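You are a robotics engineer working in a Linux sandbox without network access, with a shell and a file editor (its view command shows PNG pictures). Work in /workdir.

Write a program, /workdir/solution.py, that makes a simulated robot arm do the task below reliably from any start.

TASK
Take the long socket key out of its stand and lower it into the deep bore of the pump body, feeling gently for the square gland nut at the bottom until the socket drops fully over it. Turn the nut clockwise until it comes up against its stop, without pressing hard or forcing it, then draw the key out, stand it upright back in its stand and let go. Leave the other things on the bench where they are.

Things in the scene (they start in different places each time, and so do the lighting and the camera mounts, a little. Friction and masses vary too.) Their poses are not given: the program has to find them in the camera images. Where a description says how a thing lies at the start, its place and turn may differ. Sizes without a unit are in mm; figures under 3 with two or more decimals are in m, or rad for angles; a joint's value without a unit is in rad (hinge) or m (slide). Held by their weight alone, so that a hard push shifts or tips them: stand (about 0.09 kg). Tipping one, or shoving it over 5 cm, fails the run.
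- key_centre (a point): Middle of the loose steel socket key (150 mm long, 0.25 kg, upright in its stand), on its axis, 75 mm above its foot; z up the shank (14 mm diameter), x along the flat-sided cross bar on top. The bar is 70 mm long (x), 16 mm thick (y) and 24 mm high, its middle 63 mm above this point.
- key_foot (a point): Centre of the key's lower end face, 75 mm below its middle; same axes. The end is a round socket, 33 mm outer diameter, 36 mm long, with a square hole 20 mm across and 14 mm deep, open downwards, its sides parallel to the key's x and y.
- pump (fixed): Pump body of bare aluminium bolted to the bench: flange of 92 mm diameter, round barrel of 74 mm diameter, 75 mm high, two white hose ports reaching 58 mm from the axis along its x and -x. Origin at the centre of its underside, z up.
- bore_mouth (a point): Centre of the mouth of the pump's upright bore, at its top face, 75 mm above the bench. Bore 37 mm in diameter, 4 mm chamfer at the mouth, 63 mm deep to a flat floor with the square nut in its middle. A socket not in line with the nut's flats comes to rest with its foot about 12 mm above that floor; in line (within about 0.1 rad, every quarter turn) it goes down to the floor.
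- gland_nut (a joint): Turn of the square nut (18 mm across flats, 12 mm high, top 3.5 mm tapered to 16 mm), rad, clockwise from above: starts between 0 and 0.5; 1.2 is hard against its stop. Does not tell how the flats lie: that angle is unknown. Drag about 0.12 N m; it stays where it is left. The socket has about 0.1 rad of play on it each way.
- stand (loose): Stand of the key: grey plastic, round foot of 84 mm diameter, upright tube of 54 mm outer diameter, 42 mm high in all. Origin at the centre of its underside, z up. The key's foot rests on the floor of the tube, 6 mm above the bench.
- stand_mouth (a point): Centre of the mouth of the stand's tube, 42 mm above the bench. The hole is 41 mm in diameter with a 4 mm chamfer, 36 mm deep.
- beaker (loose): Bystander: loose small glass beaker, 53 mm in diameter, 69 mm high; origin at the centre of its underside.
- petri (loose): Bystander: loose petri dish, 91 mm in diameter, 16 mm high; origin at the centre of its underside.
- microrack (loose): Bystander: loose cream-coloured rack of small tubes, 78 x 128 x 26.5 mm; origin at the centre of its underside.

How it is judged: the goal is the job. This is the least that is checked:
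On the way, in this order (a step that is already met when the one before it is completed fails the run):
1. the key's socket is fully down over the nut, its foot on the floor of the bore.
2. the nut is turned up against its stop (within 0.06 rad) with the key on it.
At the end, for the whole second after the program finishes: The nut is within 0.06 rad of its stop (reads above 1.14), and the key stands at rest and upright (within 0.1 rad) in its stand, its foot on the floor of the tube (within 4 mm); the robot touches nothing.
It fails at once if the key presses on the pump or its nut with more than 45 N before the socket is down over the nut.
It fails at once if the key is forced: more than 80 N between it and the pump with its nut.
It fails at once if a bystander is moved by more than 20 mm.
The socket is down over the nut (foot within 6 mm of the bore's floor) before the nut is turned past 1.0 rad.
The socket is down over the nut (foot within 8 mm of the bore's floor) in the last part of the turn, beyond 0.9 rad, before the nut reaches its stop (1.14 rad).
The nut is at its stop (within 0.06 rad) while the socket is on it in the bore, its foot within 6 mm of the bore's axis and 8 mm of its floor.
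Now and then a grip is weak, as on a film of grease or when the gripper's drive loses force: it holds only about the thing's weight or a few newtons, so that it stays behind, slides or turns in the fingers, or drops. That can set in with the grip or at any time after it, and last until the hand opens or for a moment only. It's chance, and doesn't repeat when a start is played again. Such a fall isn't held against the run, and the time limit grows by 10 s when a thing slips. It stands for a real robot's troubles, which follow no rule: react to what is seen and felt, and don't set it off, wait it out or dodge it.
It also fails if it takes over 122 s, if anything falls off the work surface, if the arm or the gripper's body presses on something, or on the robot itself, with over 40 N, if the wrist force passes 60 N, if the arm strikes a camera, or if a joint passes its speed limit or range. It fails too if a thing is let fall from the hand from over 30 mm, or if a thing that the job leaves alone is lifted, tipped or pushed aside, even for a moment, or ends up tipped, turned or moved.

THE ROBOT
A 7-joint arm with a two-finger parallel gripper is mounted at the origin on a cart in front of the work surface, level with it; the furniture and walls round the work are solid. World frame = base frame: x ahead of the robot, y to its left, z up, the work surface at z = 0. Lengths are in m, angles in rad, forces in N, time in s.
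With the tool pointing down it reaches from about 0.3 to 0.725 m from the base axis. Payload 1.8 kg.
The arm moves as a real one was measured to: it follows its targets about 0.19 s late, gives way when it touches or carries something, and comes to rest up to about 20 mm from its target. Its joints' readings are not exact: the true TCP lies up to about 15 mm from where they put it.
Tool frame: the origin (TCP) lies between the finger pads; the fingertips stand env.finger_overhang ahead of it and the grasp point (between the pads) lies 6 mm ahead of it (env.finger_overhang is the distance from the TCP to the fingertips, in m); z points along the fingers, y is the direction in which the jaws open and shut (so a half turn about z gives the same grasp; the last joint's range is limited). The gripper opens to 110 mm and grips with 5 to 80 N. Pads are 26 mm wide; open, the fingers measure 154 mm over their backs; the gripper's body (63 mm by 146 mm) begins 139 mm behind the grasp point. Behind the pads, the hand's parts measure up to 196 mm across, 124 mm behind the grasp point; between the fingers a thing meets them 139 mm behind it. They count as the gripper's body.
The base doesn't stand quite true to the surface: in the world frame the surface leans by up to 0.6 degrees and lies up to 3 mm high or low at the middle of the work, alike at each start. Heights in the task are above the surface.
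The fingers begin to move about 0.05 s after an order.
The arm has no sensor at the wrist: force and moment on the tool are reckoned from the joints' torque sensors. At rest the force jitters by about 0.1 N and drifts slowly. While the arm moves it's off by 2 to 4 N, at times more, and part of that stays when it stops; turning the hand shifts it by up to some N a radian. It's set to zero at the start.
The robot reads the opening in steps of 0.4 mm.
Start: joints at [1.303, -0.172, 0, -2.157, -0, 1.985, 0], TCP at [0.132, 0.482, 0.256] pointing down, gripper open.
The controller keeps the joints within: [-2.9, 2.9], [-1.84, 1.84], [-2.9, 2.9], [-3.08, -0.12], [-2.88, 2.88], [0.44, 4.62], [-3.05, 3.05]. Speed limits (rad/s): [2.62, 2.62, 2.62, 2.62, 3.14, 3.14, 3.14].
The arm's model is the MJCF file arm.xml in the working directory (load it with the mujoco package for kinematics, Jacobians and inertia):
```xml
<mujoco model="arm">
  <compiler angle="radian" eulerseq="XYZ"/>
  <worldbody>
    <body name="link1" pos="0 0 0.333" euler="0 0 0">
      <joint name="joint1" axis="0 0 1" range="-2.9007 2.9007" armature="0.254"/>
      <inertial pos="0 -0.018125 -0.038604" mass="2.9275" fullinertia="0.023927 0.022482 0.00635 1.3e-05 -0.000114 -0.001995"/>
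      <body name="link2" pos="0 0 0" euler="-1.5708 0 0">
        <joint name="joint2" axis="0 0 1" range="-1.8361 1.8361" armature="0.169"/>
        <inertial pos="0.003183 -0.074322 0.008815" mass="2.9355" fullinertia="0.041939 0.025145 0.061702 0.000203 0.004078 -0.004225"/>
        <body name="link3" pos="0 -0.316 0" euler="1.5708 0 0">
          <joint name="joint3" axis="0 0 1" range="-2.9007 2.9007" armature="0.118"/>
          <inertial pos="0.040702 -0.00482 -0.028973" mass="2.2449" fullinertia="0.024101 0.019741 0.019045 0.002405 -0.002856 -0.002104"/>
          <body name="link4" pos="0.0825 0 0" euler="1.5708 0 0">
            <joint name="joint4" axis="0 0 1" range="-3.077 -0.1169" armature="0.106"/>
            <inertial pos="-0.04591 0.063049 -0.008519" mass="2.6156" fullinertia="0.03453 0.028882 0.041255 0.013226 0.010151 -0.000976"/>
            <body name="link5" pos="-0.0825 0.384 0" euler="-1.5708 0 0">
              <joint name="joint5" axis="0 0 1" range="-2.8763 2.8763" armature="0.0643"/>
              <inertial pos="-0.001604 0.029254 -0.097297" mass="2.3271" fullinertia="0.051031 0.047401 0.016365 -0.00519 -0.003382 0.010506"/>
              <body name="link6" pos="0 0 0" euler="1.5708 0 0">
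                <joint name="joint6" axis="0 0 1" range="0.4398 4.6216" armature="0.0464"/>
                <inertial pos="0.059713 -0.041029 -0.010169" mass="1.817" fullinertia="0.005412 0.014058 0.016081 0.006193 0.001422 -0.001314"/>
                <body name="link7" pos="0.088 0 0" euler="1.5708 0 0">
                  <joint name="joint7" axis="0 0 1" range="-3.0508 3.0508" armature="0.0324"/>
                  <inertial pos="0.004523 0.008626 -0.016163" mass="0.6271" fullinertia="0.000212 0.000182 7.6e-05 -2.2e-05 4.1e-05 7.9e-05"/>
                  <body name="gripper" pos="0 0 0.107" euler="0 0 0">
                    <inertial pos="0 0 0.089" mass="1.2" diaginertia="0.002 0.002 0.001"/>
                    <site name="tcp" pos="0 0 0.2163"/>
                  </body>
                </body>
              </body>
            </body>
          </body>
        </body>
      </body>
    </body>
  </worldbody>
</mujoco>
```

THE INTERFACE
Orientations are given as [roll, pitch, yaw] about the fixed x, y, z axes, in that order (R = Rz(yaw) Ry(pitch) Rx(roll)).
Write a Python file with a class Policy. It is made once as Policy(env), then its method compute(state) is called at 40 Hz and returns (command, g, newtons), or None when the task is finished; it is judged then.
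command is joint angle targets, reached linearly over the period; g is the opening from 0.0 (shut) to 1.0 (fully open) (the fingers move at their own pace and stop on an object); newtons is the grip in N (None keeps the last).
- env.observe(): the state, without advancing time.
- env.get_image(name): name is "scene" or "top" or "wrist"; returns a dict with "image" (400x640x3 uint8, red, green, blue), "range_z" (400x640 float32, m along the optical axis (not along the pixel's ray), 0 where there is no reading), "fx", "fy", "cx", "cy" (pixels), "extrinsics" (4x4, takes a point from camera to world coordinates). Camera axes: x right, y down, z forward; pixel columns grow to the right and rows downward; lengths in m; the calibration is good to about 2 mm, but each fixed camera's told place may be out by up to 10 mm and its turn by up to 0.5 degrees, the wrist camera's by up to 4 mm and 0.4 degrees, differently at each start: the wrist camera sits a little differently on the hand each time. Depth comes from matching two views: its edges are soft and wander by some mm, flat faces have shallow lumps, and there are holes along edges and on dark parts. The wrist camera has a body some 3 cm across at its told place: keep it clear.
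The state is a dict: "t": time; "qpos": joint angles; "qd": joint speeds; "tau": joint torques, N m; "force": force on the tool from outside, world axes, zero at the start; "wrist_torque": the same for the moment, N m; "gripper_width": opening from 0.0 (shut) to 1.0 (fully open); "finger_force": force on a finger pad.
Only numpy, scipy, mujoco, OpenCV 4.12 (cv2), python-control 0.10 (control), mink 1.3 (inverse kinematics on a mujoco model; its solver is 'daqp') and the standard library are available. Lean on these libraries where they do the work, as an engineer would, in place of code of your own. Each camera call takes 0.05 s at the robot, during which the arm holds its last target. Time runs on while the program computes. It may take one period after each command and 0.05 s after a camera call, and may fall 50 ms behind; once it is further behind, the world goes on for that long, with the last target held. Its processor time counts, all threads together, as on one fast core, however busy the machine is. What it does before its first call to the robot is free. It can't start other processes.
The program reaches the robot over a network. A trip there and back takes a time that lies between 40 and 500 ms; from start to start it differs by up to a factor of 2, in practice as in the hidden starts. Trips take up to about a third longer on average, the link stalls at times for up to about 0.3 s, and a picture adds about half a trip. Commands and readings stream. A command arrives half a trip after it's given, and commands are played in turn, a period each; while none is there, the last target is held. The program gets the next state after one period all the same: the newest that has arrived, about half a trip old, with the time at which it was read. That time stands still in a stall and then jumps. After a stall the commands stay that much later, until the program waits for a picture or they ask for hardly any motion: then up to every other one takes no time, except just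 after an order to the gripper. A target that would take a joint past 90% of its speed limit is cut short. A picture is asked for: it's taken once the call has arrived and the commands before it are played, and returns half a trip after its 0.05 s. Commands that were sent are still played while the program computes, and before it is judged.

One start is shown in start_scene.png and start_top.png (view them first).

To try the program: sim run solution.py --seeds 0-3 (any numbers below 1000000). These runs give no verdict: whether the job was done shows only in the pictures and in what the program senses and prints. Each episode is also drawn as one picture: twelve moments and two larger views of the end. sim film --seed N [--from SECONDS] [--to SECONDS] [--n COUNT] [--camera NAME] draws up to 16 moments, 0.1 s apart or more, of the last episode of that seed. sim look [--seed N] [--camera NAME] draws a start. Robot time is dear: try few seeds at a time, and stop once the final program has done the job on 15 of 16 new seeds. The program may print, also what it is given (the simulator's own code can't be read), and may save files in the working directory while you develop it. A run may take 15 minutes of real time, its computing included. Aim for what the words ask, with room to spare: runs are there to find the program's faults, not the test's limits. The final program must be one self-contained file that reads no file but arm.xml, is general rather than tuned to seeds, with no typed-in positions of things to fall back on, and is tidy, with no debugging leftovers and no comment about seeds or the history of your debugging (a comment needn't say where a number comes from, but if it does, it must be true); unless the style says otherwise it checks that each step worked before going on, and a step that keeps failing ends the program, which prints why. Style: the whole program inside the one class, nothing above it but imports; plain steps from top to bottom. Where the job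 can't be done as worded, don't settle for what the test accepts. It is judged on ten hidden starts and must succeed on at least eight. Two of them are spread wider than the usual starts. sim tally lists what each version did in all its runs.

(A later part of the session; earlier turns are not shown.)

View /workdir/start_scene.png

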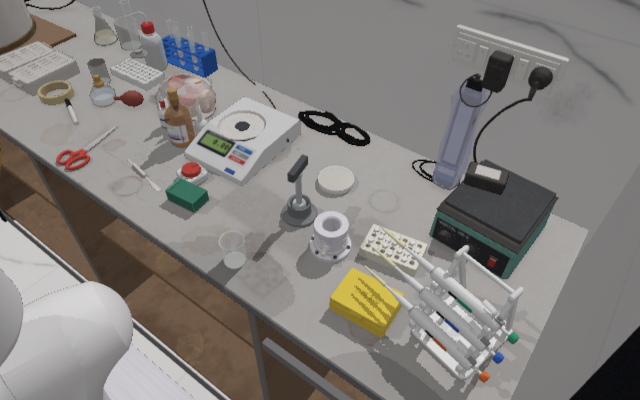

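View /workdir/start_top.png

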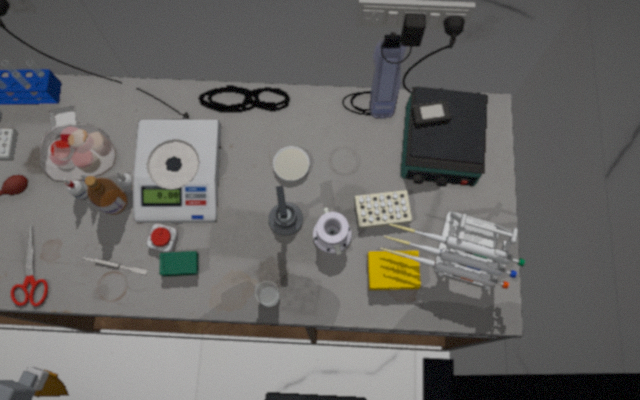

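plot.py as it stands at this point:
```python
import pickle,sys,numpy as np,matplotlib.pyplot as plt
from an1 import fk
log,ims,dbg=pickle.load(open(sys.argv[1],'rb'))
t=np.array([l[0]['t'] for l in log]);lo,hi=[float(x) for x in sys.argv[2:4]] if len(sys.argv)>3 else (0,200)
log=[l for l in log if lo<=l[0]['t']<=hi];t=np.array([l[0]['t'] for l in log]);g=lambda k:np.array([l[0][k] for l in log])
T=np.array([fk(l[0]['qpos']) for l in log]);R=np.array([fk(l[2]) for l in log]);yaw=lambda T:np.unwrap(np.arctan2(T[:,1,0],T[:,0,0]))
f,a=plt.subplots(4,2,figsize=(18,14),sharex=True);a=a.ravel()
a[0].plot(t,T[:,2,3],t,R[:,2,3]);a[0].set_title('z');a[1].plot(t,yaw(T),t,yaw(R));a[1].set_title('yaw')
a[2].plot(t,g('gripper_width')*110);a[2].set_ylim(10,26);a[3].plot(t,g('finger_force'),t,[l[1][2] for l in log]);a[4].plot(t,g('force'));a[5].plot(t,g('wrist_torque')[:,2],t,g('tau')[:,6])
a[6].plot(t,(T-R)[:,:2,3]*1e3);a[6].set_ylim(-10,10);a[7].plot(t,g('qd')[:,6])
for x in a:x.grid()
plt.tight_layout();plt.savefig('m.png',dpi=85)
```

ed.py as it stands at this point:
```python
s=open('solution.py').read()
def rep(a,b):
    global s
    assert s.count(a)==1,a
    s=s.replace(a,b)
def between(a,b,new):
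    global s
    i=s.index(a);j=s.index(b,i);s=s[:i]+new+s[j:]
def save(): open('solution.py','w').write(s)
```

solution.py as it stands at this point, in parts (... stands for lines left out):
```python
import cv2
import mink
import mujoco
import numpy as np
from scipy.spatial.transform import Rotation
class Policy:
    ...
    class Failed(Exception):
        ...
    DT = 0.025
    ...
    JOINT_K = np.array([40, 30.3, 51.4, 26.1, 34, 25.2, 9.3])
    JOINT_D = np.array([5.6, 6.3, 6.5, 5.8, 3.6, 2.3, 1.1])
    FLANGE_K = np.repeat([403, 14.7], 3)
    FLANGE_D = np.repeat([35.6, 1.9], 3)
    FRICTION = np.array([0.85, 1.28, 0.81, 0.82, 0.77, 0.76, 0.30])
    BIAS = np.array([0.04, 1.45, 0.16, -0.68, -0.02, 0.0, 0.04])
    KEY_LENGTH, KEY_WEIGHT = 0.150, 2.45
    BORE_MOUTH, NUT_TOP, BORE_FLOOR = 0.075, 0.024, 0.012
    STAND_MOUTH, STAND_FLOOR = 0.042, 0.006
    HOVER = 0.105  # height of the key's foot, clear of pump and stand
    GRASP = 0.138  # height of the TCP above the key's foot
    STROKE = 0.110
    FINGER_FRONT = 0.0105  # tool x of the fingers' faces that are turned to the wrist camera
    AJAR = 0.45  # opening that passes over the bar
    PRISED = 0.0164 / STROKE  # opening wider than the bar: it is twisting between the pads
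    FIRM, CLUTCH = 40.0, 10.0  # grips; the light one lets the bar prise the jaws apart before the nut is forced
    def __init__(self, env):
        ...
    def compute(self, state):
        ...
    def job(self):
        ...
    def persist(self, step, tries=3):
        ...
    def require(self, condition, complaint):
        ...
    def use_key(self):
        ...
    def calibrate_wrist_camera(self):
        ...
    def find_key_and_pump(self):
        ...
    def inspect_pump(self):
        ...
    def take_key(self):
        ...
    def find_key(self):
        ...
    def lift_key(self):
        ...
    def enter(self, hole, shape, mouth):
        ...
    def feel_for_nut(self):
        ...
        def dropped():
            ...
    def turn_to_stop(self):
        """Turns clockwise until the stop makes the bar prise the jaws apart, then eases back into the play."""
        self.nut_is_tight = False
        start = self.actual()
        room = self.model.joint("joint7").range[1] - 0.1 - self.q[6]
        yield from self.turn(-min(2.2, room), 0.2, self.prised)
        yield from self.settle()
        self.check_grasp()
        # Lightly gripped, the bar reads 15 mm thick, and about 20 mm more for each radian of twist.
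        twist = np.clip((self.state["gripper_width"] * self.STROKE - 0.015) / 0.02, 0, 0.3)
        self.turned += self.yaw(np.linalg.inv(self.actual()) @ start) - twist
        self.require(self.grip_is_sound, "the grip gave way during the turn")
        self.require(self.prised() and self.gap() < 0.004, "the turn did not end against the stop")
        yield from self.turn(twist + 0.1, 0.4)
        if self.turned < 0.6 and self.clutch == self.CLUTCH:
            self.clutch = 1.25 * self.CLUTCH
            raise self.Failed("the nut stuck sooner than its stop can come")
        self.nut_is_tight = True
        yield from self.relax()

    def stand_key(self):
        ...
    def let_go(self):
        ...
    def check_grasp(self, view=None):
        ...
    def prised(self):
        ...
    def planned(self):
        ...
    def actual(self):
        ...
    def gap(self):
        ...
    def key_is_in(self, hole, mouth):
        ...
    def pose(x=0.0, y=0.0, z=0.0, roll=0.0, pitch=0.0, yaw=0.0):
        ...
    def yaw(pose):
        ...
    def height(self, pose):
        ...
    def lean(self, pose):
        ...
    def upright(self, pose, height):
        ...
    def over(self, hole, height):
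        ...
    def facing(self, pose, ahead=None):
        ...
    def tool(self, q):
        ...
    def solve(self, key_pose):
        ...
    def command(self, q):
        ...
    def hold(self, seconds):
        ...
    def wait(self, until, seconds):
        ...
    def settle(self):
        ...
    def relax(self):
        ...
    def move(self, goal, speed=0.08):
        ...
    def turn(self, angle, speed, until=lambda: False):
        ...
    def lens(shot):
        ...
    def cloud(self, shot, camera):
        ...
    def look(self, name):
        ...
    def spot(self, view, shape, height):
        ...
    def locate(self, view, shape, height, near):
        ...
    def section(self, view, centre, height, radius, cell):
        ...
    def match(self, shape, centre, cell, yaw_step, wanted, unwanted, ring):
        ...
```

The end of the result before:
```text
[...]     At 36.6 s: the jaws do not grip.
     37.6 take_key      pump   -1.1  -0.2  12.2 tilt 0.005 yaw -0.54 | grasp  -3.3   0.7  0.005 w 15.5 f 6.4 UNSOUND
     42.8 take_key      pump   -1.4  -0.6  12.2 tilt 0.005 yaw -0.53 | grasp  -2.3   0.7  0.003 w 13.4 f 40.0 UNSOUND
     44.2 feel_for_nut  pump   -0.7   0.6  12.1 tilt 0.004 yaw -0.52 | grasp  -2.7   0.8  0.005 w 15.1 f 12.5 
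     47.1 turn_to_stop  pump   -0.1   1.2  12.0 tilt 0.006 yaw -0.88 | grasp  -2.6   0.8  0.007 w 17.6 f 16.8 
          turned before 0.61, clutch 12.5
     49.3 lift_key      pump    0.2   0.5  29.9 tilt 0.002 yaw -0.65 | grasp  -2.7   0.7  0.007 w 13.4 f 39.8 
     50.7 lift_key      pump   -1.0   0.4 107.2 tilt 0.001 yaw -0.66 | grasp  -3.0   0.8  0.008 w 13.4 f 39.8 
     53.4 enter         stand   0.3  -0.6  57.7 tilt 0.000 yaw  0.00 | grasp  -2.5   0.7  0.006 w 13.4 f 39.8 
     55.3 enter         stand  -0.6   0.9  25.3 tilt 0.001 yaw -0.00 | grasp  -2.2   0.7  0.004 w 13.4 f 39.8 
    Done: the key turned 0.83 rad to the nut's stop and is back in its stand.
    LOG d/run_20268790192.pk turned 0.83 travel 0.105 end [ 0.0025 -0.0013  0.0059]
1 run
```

```bash
cd /workdir; cat > baryaw.py <<'E'
import pickle,sys,glob,numpy as np,cv2
from solution import Policy
class E:
    def get_image(s,n):return s.x[1]
    def observe(s):return s.x[2]
tiles=[]
for fn in sys.argv[1:]:
    log,ims,_=pickle.load(open(fn,'rb'));e=E();p=Policy(e);e.x=ims[0];p.state=log[0][0];p.q=log[0][2];p.v=np.zeros(7);list(p.calibrate_wrist_camera());print(fn)
    for x in ims[2:]:
        e.x=x;v=p.look('wrist');T=v['tool'];w=x[2]['gripper_width']*110
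        if T[2,3]>.2:continue
        S=(v['points'].reshape(-1,3)-T[:3,3])@T[:3,:3]
        c=S[(abs(S[:,0])<.01)&(abs(S[:,1])<.003)&(abs(S[:,2])<.04)];z=np.median(c[:,2])
        B=S[(abs(S[:,2]-z)<.003)&(abs(S[:,1])<.02)&(abs(S[:,0])<.04)]
        xs=np.r_[np.arange(-.030,-.016,.002),np.arange(.016,.029,.002)];ys=[np.percentile(B[abs(B[:,0]-a)<.001,1],2) if (abs(B[:,0]-a)<.001).sum()>5 else np.nan for a in xs];ok=np.isfinite(ys)
        if ok.sum()<10:continue
        tw=np.polyfit(xs[ok],np.array(ys)[ok],1)[0]
        print('  t %.1f w %.1f f %.1f hand %.3f twist %.3f key %.3f'%(x[2]['t'],w,x[2]['finger_force'],p.yaw(T),-tw,p.yaw(T)-tw))
        if w>16.4 and x[2]['finger_force']>8:tiles.append(cv2.resize(x[1]['image'][160:350,220:360,::-1],None,fx=3,fy=3))
cv2.imwrite('m.png',np.hstack(tiles))
E
python baryaw.py d/run_20268790192.pk d/run_19346302440.pk; python plot.py d/run_20268790192.pk 18 49; cp m.png m2.png; python baryaw.py d/run_20268790192.pk d/run_19346302440.pk >/dev/null
```

View /workdir/m.png

View /workdir/m2.png

```text
d/run_20268790192.pk
  t 9.5 w 13.7 f 40.0 hand 0.279 twist 0.005 key 0.284
  t 10.5 w 13.7 f 40.0 hand 0.279 twist 0.002 key 0.280
  t 18.6 w 15.1 f 10.0 hand -0.014 twist 0.019 key 0.005
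  t 22.5 w 15.1 f 10.0 hand -0.062 twist 0.006 key -0.056
  t 27.5 w 18.3 f 11.9 hand -0.835 twist 0.158 key -0.677
  t 29.8 w 18.6 f 0.0 hand -0.578 twist 0.036 key -0.542
  t 31.6 w 13.4 f 40.0 hand -0.579 twist 0.011 key -0.567
  t 36.6 w 15.5 f 6.4 hand -0.559 twist -0.002 key -0.561
  t 37.6 w 15.5 f 6.4 hand -0.559 twist 0.004 key -0.555
  t 42.8 w 13.4 f 40.0 hand -0.539 twist 0.001 key -0.538
  t 44.2 w 15.1 f 12.5 hand -0.539 twist 0.005 key -0.533
  t 47.1 w 17.6 f 16.8 hand -0.892 twist 0.221 key -0.671
  t 49.3 w 13.4 f 39.8 hand -0.668 twist 0.027 key -0.641
  t 55.3 w 13.4 f 39.8 hand 0.389 twist 0.026 key 0.415
d/run_19346302440.pk
  t 8.5 w 13.7 f 40.0 hand 0.128 twist -0.006 key 0.122
  t 9.6 w 18.6 f 0.0 hand 0.128 twist 0.013 key 0.141
  t 11.2 w 13.7 f 40.0 hand 0.128 twist 0.009 key 0.137
  t 16.1 w 13.7 f 40.0 hand 0.117 twist 0.009 key 0.126
  t 17.1 w 13.7 f 40.0 hand 0.117 twist -0.020 key 0.098
  t 24.5 w 15.1 f 10.0 hand 0.137 twist -0.000 key 0.136
  t 30.4 w 15.1 f 10.0 hand 0.725 twist -0.006 key 0.718
  t 31.3 w 15.1 f 10.0 hand 0.725 twist 0.014 key 0.739
  t 36.2 w 13.4 f 40.0 hand 0.744 twist 0.003 key 0.746
  t 37.5 w 15.1 f 10.0 hand 0.744 twist 0.005 key 0.749
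  t 45.2 w 18.3 f 13.6 hand -0.557 twist 0.251 key -0.306
  t 47.4 w 13.4 f 39.5 hand -0.299 twist 0.044 key -0.256
  t 53.4 w 15.1 f 9.7 hand -0.039 twist 0.010 key -0.029
  t 54.3 w 15.1 f 9.7 hand -0.039 twist 0.008 key -0.032
  t 58.9 w 13.4 f 40.0 hand -0.050 twist 0.007 key -0.043
  t 60.3 w 15.1 f 10.0 hand -0.050 twist 0.017 key -0.033
  t 63.6 w 17.6 f 12.7 hand -0.509 twist 0.196 key -0.312
  t 65.8 w 13.4 f 39.8 hand -0.283 twist 0.036 key -0.247
  t 75.7 w 13.4 f 40.0 hand 0.397 twist -0.004 key 0.393
```

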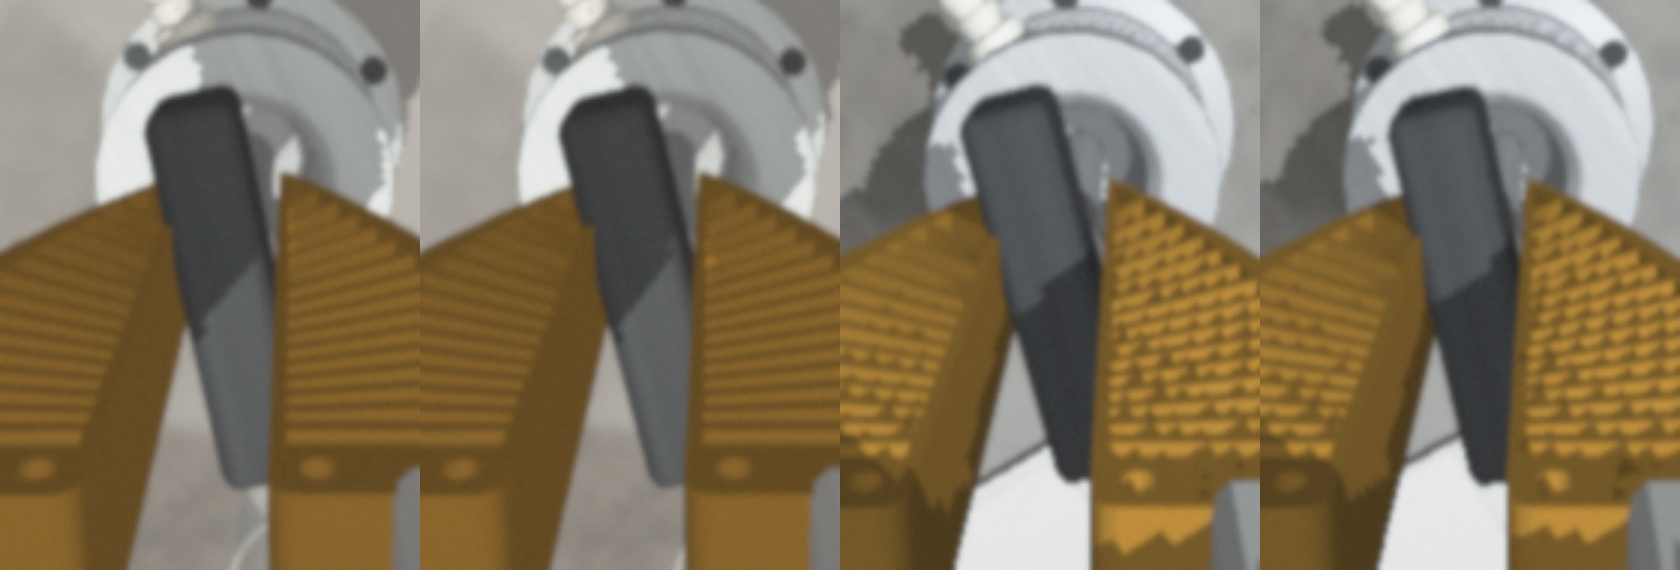

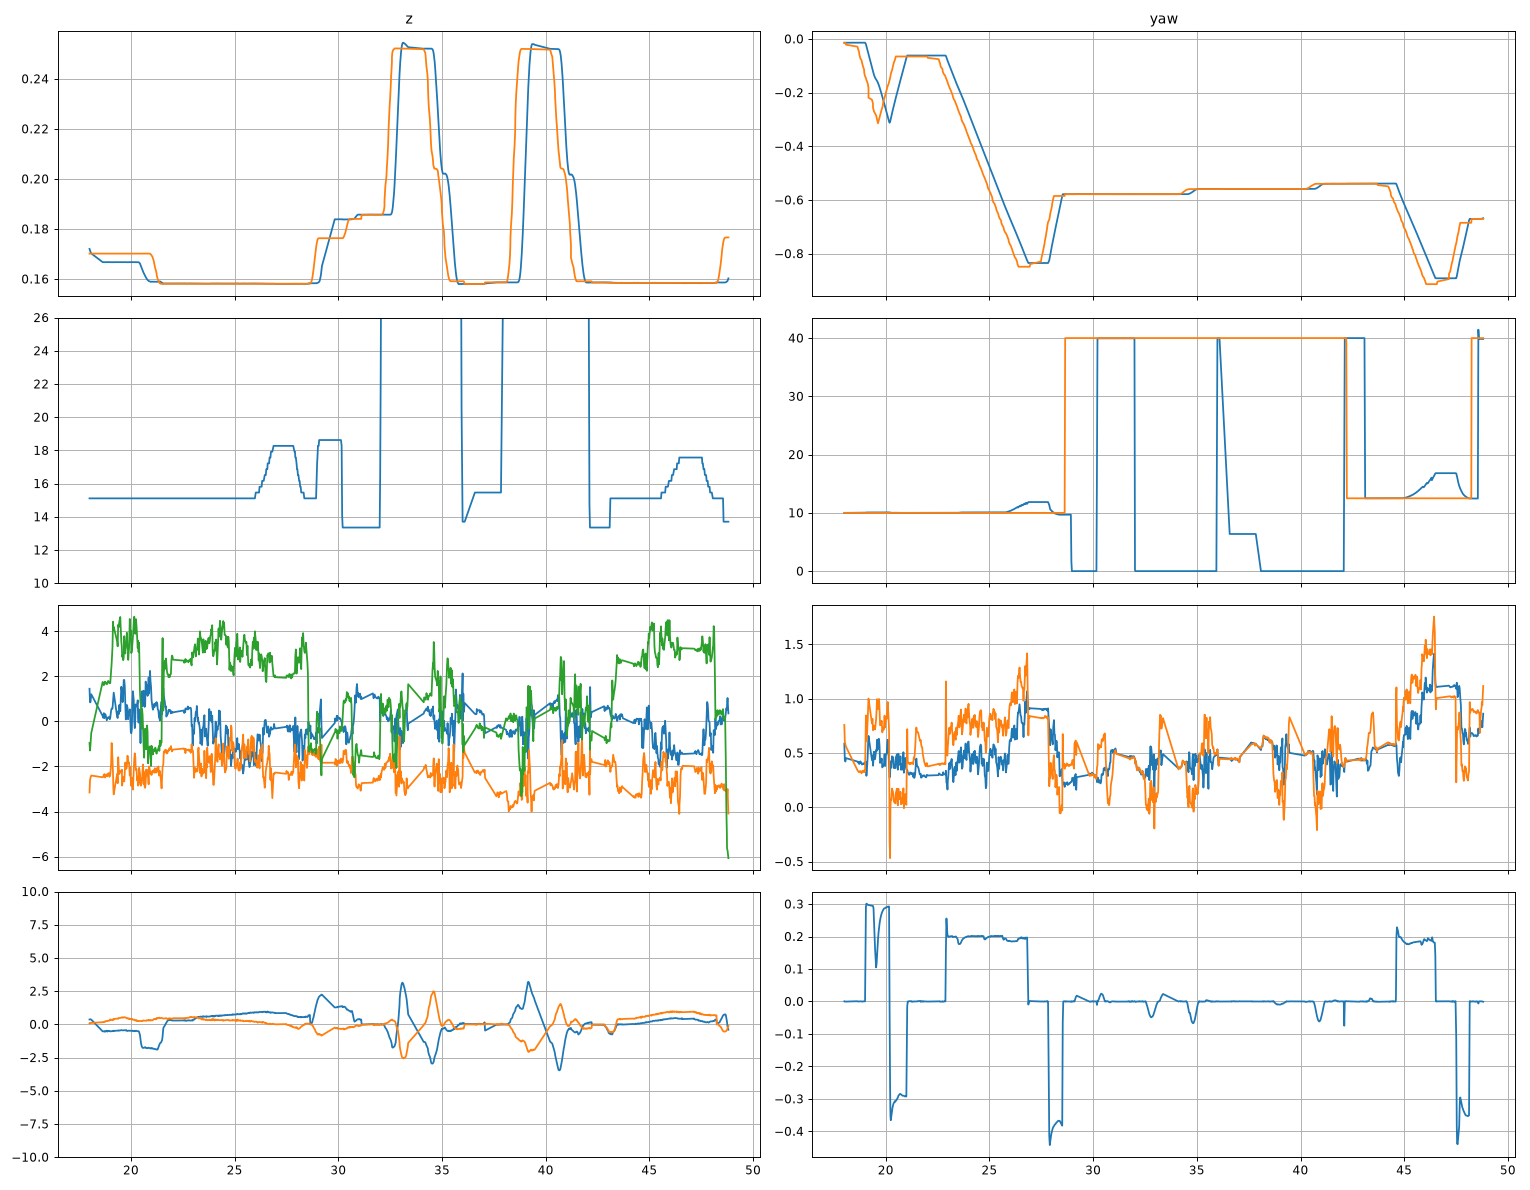

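```bash
cd /workdir; python baryaw.py $(ls d/run_*.pk | tail -n +5 | grep -v 18869805423) > by.txt; python - <<'E'
L=[l.split() for l in open('by.txt')]
for a,b in zip(L,L[1:]):
    if len(a)>5 and len(b)>5 and 16.4<float(a[3])<22 and float(a[5])>11 and float(b[5])>30:
        print('w',a[3],'f',a[5],'twist seen',a[9],'est %.3f'%((float(a[3])-15)/20),' hand back of stop %.3f  key back of stop %.3f'%(float(b[7])-float(a[11]),float(b[11])-float(a[11])))
E
```

```text
w 18.3 f 12.1 twist seen 0.170 est 0.165  hand back of stop 0.080  key back of stop 0.097
w 17.9 f 11.8 twist seen 0.173 est 0.145  hand back of stop 0.065  key back of stop 0.069
w 17.9 f 11.8 twist seen 0.175 est 0.145  hand back of stop 0.054  key back of stop 0.068
w 17.6 f 13.0 twist seen 0.160 est 0.130  hand back of stop 0.096  key back of stop 0.109
w 17.9 f 11.7 twist seen 0.125 est 0.145  hand back of stop 0.101  key back of stop 0.113
w 18.3 f 14.0 twist seen 0.201 est 0.165  hand back of stop 0.084  key back of stop 0.092
w 17.9 f 13.7 twist seen 0.223 est 0.145  hand back of stop 0.049  key back of stop 0.068
w 18.3 f 11.8 twist seen 0.146 est 0.165  hand back of stop 0.095  key back of stop 0.108
w 18.6 f 12.2 twist seen 0.199 est 0.180  hand back of stop 0.068  key back of stop 0.062
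w 18.3 f 11.8 twist seen 0.203 est 0.165  hand back of stop 0.050  key back of stop 0.059
w 18.6 f 12.0 twist seen 0.196 est 0.180  hand back of stop 0.072  key back of stop 0.094
w 17.6 f 13.3 twist seen 0.210 est 0.130  hand back of stop 0.008  key back of stop 0.008
w 17.6 f 11.5 twist seen 0.173 est 0.130  hand back of stop 0.045  key back of stop 0.065
w 19.3 f 12.4 twist seen 0.171 est 0.215  hand back of stop 0.131  key back of stop 0.144
w 17.9 f 11.6 twist seen 0.164 est 0.145  hand back of stop 0.069  key back of stop 0.078
w 17.9 f 11.9 twist seen 0.169 est 0.145  hand back of stop 0.066  key back of stop 0.094
w 17.9 f 13.3 twist seen 0.203 est 0.145  hand back of stop 0.036  key back of stop 0.046
w 18.3 f 13.6 twist seen 0.251 est 0.165  hand back of stop 0.007  key back of stop 0.050
w 17.6 f 12.7 twist seen 0.196 est 0.130  hand back of stop 0.029  key back of stop 0.065
w 17.6 f 12.8 twist seen 0.179 est 0.130  hand back of stop 0.043  key back of stop 0.060
w 17.6 f 16.8 twist seen 0.221 est 0.130  hand back of stop 0.003  key back of stop 0.030
```

```bash
cd /workdir; python - <<'E'
from ed import *
rep("self.turn(twist + 0.1, 0.4)","self.turn(twist + 0.14, 0.4)")
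save()
E
sim run solution.py --seeds 200-207 | grep -v -e printed: -e drawn
```

```text
seed 200: ran (58.79 s, 0.97 s of it while the program computed)
  peaks (forces smoothed over 0.04 s; joint_speed as a share of its limit): {'wrist_N': 5.06, 'joint_speed': 0.41}
    At 17.4 s: the key has shifted in the hand.
    At 31.2 s: the key has shifted in the hand.
    Done: the key turned 1.11 rad to the nut's stop and is back in its stand.
seed 201: ran (42.98 s, 0.64 s of it while the program computed)
  peaks (forces smoothed over 0.04 s; joint_speed as a share of its limit): {'wrist_N': 4.25, 'joint_speed': 0.4}
    Done: the key turned 0.98 rad to the nut's stop and is back in its stand.
seed 202: ran (48.79 s, 0.62 s of it while the program computed)
  peaks (forces smoothed over 0.04 s; joint_speed as a share of its limit): {'wrist_N': 6.81, 'joint_speed': 0.37}
    Done: the key turned 1.37 rad to the nut's stop and is back in its stand.
seed 203: ran (44.5 s, 0.48 s of it while the program computed)
  peaks (forces smoothed over 0.04 s; joint_speed as a share of its limit): {'wrist_N': 4.38, 'joint_speed': 0.41}
    Done: the key turned 1.25 rad to the nut's stop and is back in its stand.
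seed 204: ran (48.58 s, 0.5 s of it while the program computed)
  peaks (forces smoothed over 0.04 s; joint_speed as a share of its limit): {'wrist_N': 5.13, 'joint_speed': 0.37}
    Done: the key turned 1.25 rad to the nut's stop and is back in its stand.
seed 205: ran (45.89 s, 0.6 s of it while the program computed)
  peaks (forces smoothed over 0.04 s; joint_speed as a share of its limit): {'wrist_N': 6.35, 'joint_speed': 0.4}
    Done: the key turned 1.02 rad to the nut's stop and is back in its stand.
seed 206: ran (42.66 s, 0.58 s of it while the program computed)
  peaks (forces smoothed over 0.04 s; joint_speed as a share of its limit): {'wrist_N': 4.64, 'joint_speed': 0.37}
    Done: the key turned 0.68 rad to the nut's stop and is back in its stand.
seed 207: ran (48.59 s, 0.6 s of it while the program computed)
  peaks (forces smoothed over 0.04 s; joint_speed as a share of its limit): {'wrist_N': 6.81, 'joint_speed': 0.38}
    Done: the key turned 1.32 rad to the nut's stop and is back in its stand.
8 run
```

```bash
cd /workdir; sim run solution.py --seeds 208-215 | grep -v -e printed: -e drawn; sim tally | tail -2; python - <<'E'
import cv2,glob,numpy as np
T=[cv2.imread(sorted(glob.glob(f'pics/film_*_{s}.png'))[-1]) for s in range(200,216)]
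T=[cv2.resize(np.hstack([t[450:675,900:],cv2.resize(t[675:,:600],(300,225))]),None,fx=1,fy=1) for t in T]
T+= [T[0]*0]*2
cv2.imwrite('end0.png',np.vstack([np.hstack(T[i:i+3]) for i in range(0,18,3)]))
E
grep -n -i -e seed -e pickle -e 'open(' -e note solution.py; wc -l solution.py
```

View /workdir/end0.png

```text
seed 208: ran (48.83 s, 0.8 s of it while the program computed)
  peaks (forces smoothed over 0.04 s; joint_speed as a share of its limit): {'wrist_N': 6.25, 'joint_speed': 0.32}
    At 9.1 s: the jaws do not grip.
    Done: the key turned 0.92 rad to the nut's stop and is back in its stand.
seed 209: ran (39.22 s, 0.53 s of it while the program computed)
  peaks (forces smoothed over 0.04 s; joint_speed as a share of its limit): {'wrist_N': 4.85, 'joint_speed': 0.53}
    Done: the key turned 1.15 rad to the nut's stop and is back in its stand.
seed 210: ran (44.73 s, 0.6 s of it while the program computed)
  peaks (forces smoothed over 0.04 s; joint_speed as a share of its limit): {'wrist_N': 5.0, 'joint_speed': 0.38}
    Done: the key turned 1.01 rad to the nut's stop and is back in its stand.
seed 211: ran (42.01 s, 0.45 s of it while the program computed)
  peaks (forces smoothed over 0.04 s; joint_speed as a share of its limit): {'wrist_N': 4.98, 'joint_speed': 0.36}
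    Done: the key turned 1.11 rad to the nut's stop and is back in its stand.
seed 212: ran (42.98 s, 0.54 s of it while the program computed)
  peaks (forces smoothed over 0.04 s; joint_speed as a share of its limit): {'wrist_N': 5.23, 'joint_speed': 0.45}
    Done: the key turned 1.55 rad to the nut's stop and is back in its stand.
seed 213: ran (52.43 s, 0.87 s of it while the program computed)
  peaks (forces smoothed over 0.04 s; joint_speed as a share of its limit): {'wrist_N': 5.23, 'joint_speed': 0.43}
    At 20.2 s: the key has shifted in the hand.
    Done: the key turned 1.38 rad to the nut's stop and is back in its stand.
seed 214: ran (47.87 s, 0.47 s of it while the program computed)
  peaks (forces smoothed over 0.04 s; joint_speed as a share of its limit): {'wrist_N': 5.28, 'joint_speed': 0.37}
    Done: the key turned 1.40 rad to the nut's stop and is back in its stand.
seed 215: ran (52.14 s, 0.5 s of it while the program computed)
  peaks (forces smoothed over 0.04 s; joint_speed as a share of its limit): {'wrist_N': 7.55, 'joint_speed': 0.36}
    Done: the key turned 1.43 rad to the nut's stop and is back in its stand.
8 run
version 13, inject.py: 1 runs, on seeds 112; peak wrist force 7 N, highest fall 0 mm, largest shift of a thing to be left alone 0 mm
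version 14, solution.py as it stands: 16 runs, on seeds 200-215; peak wrist force 8 N, highest fall 4 mm, largest shift of a thing to be left alone 0 mm
307:        """Measures the key's pose in the hand from the top of its bar, and notes if the grip has given."""
541 solution.py
```

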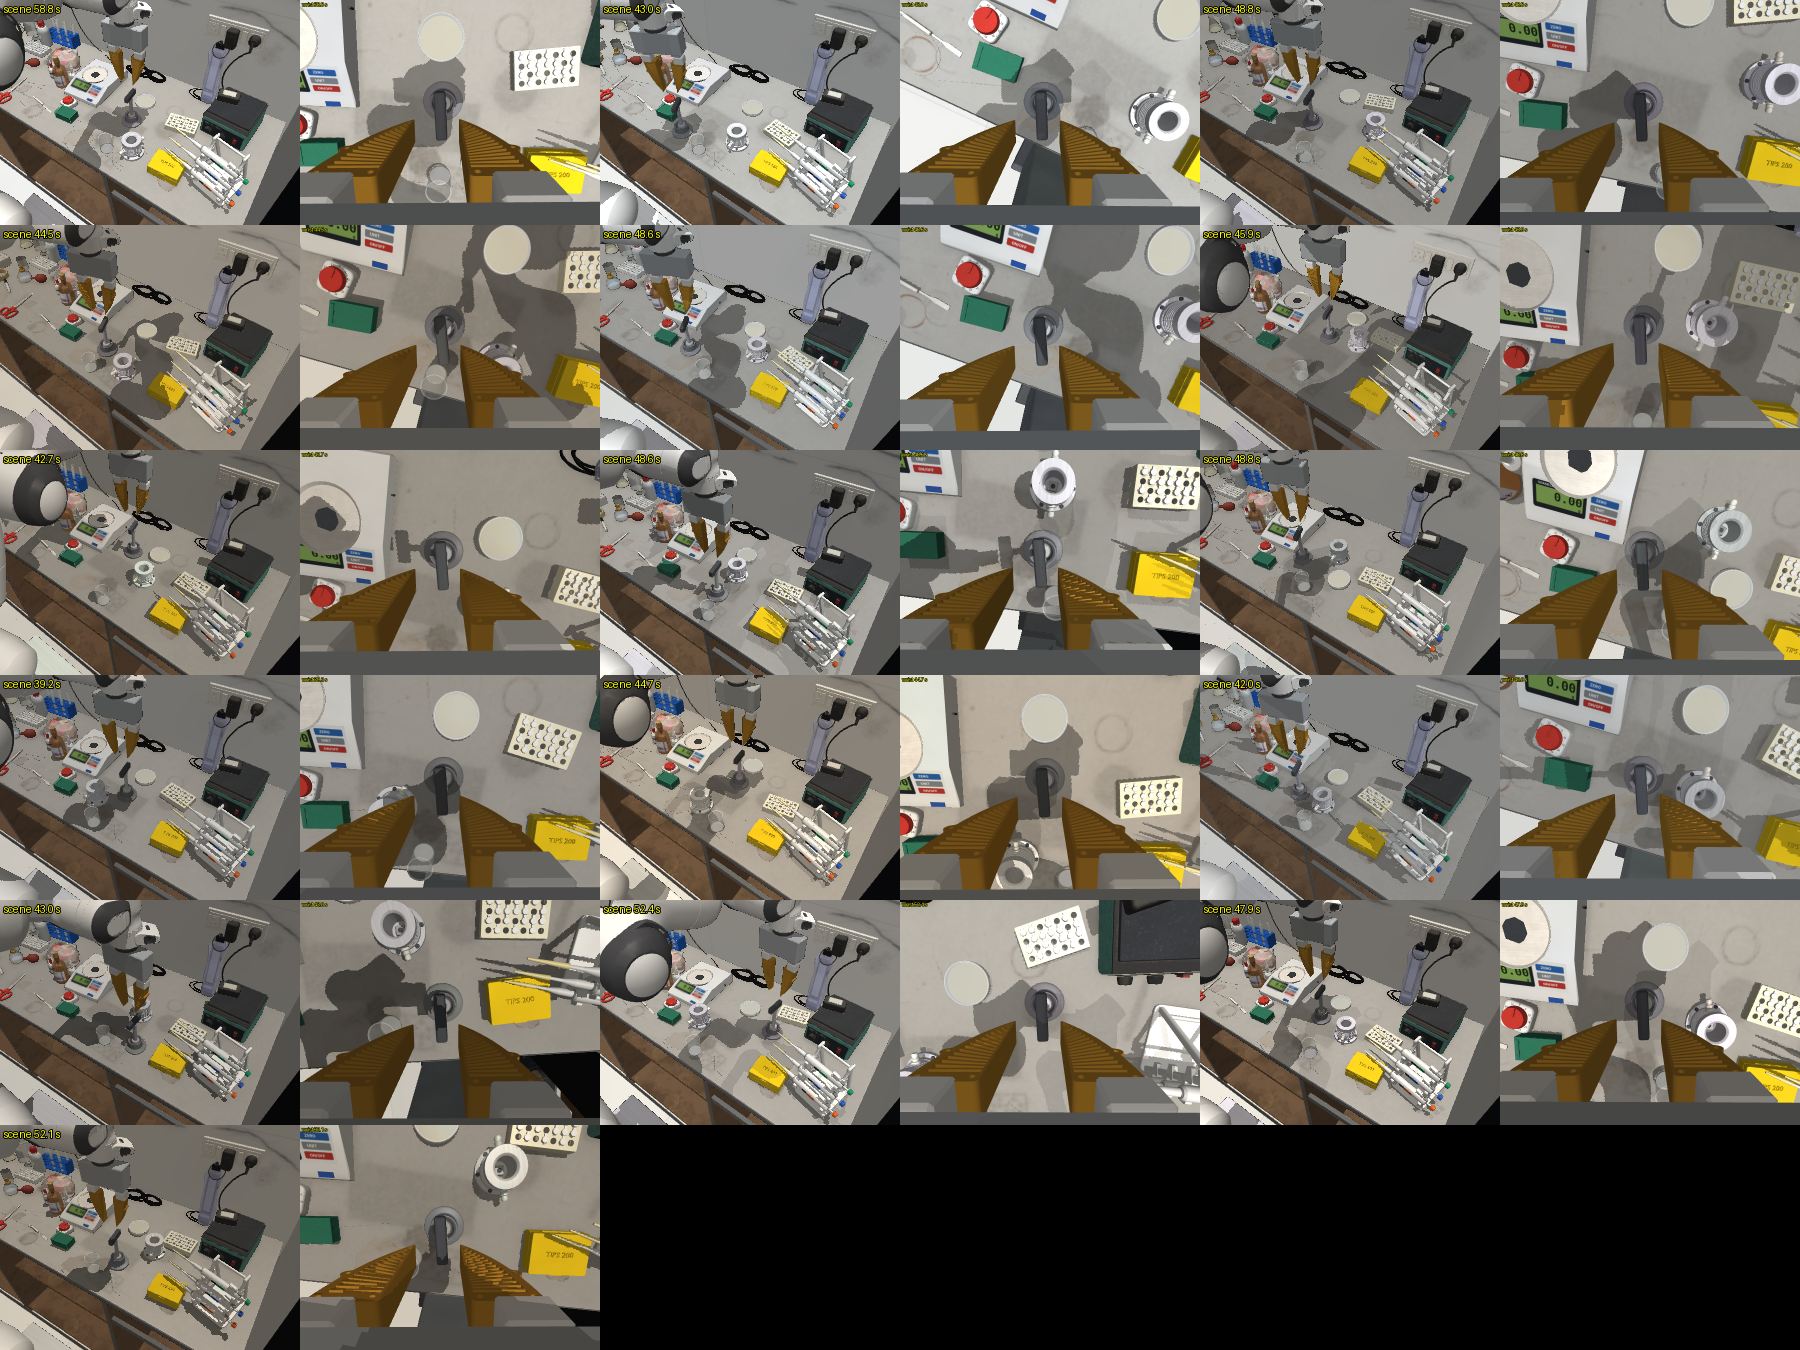

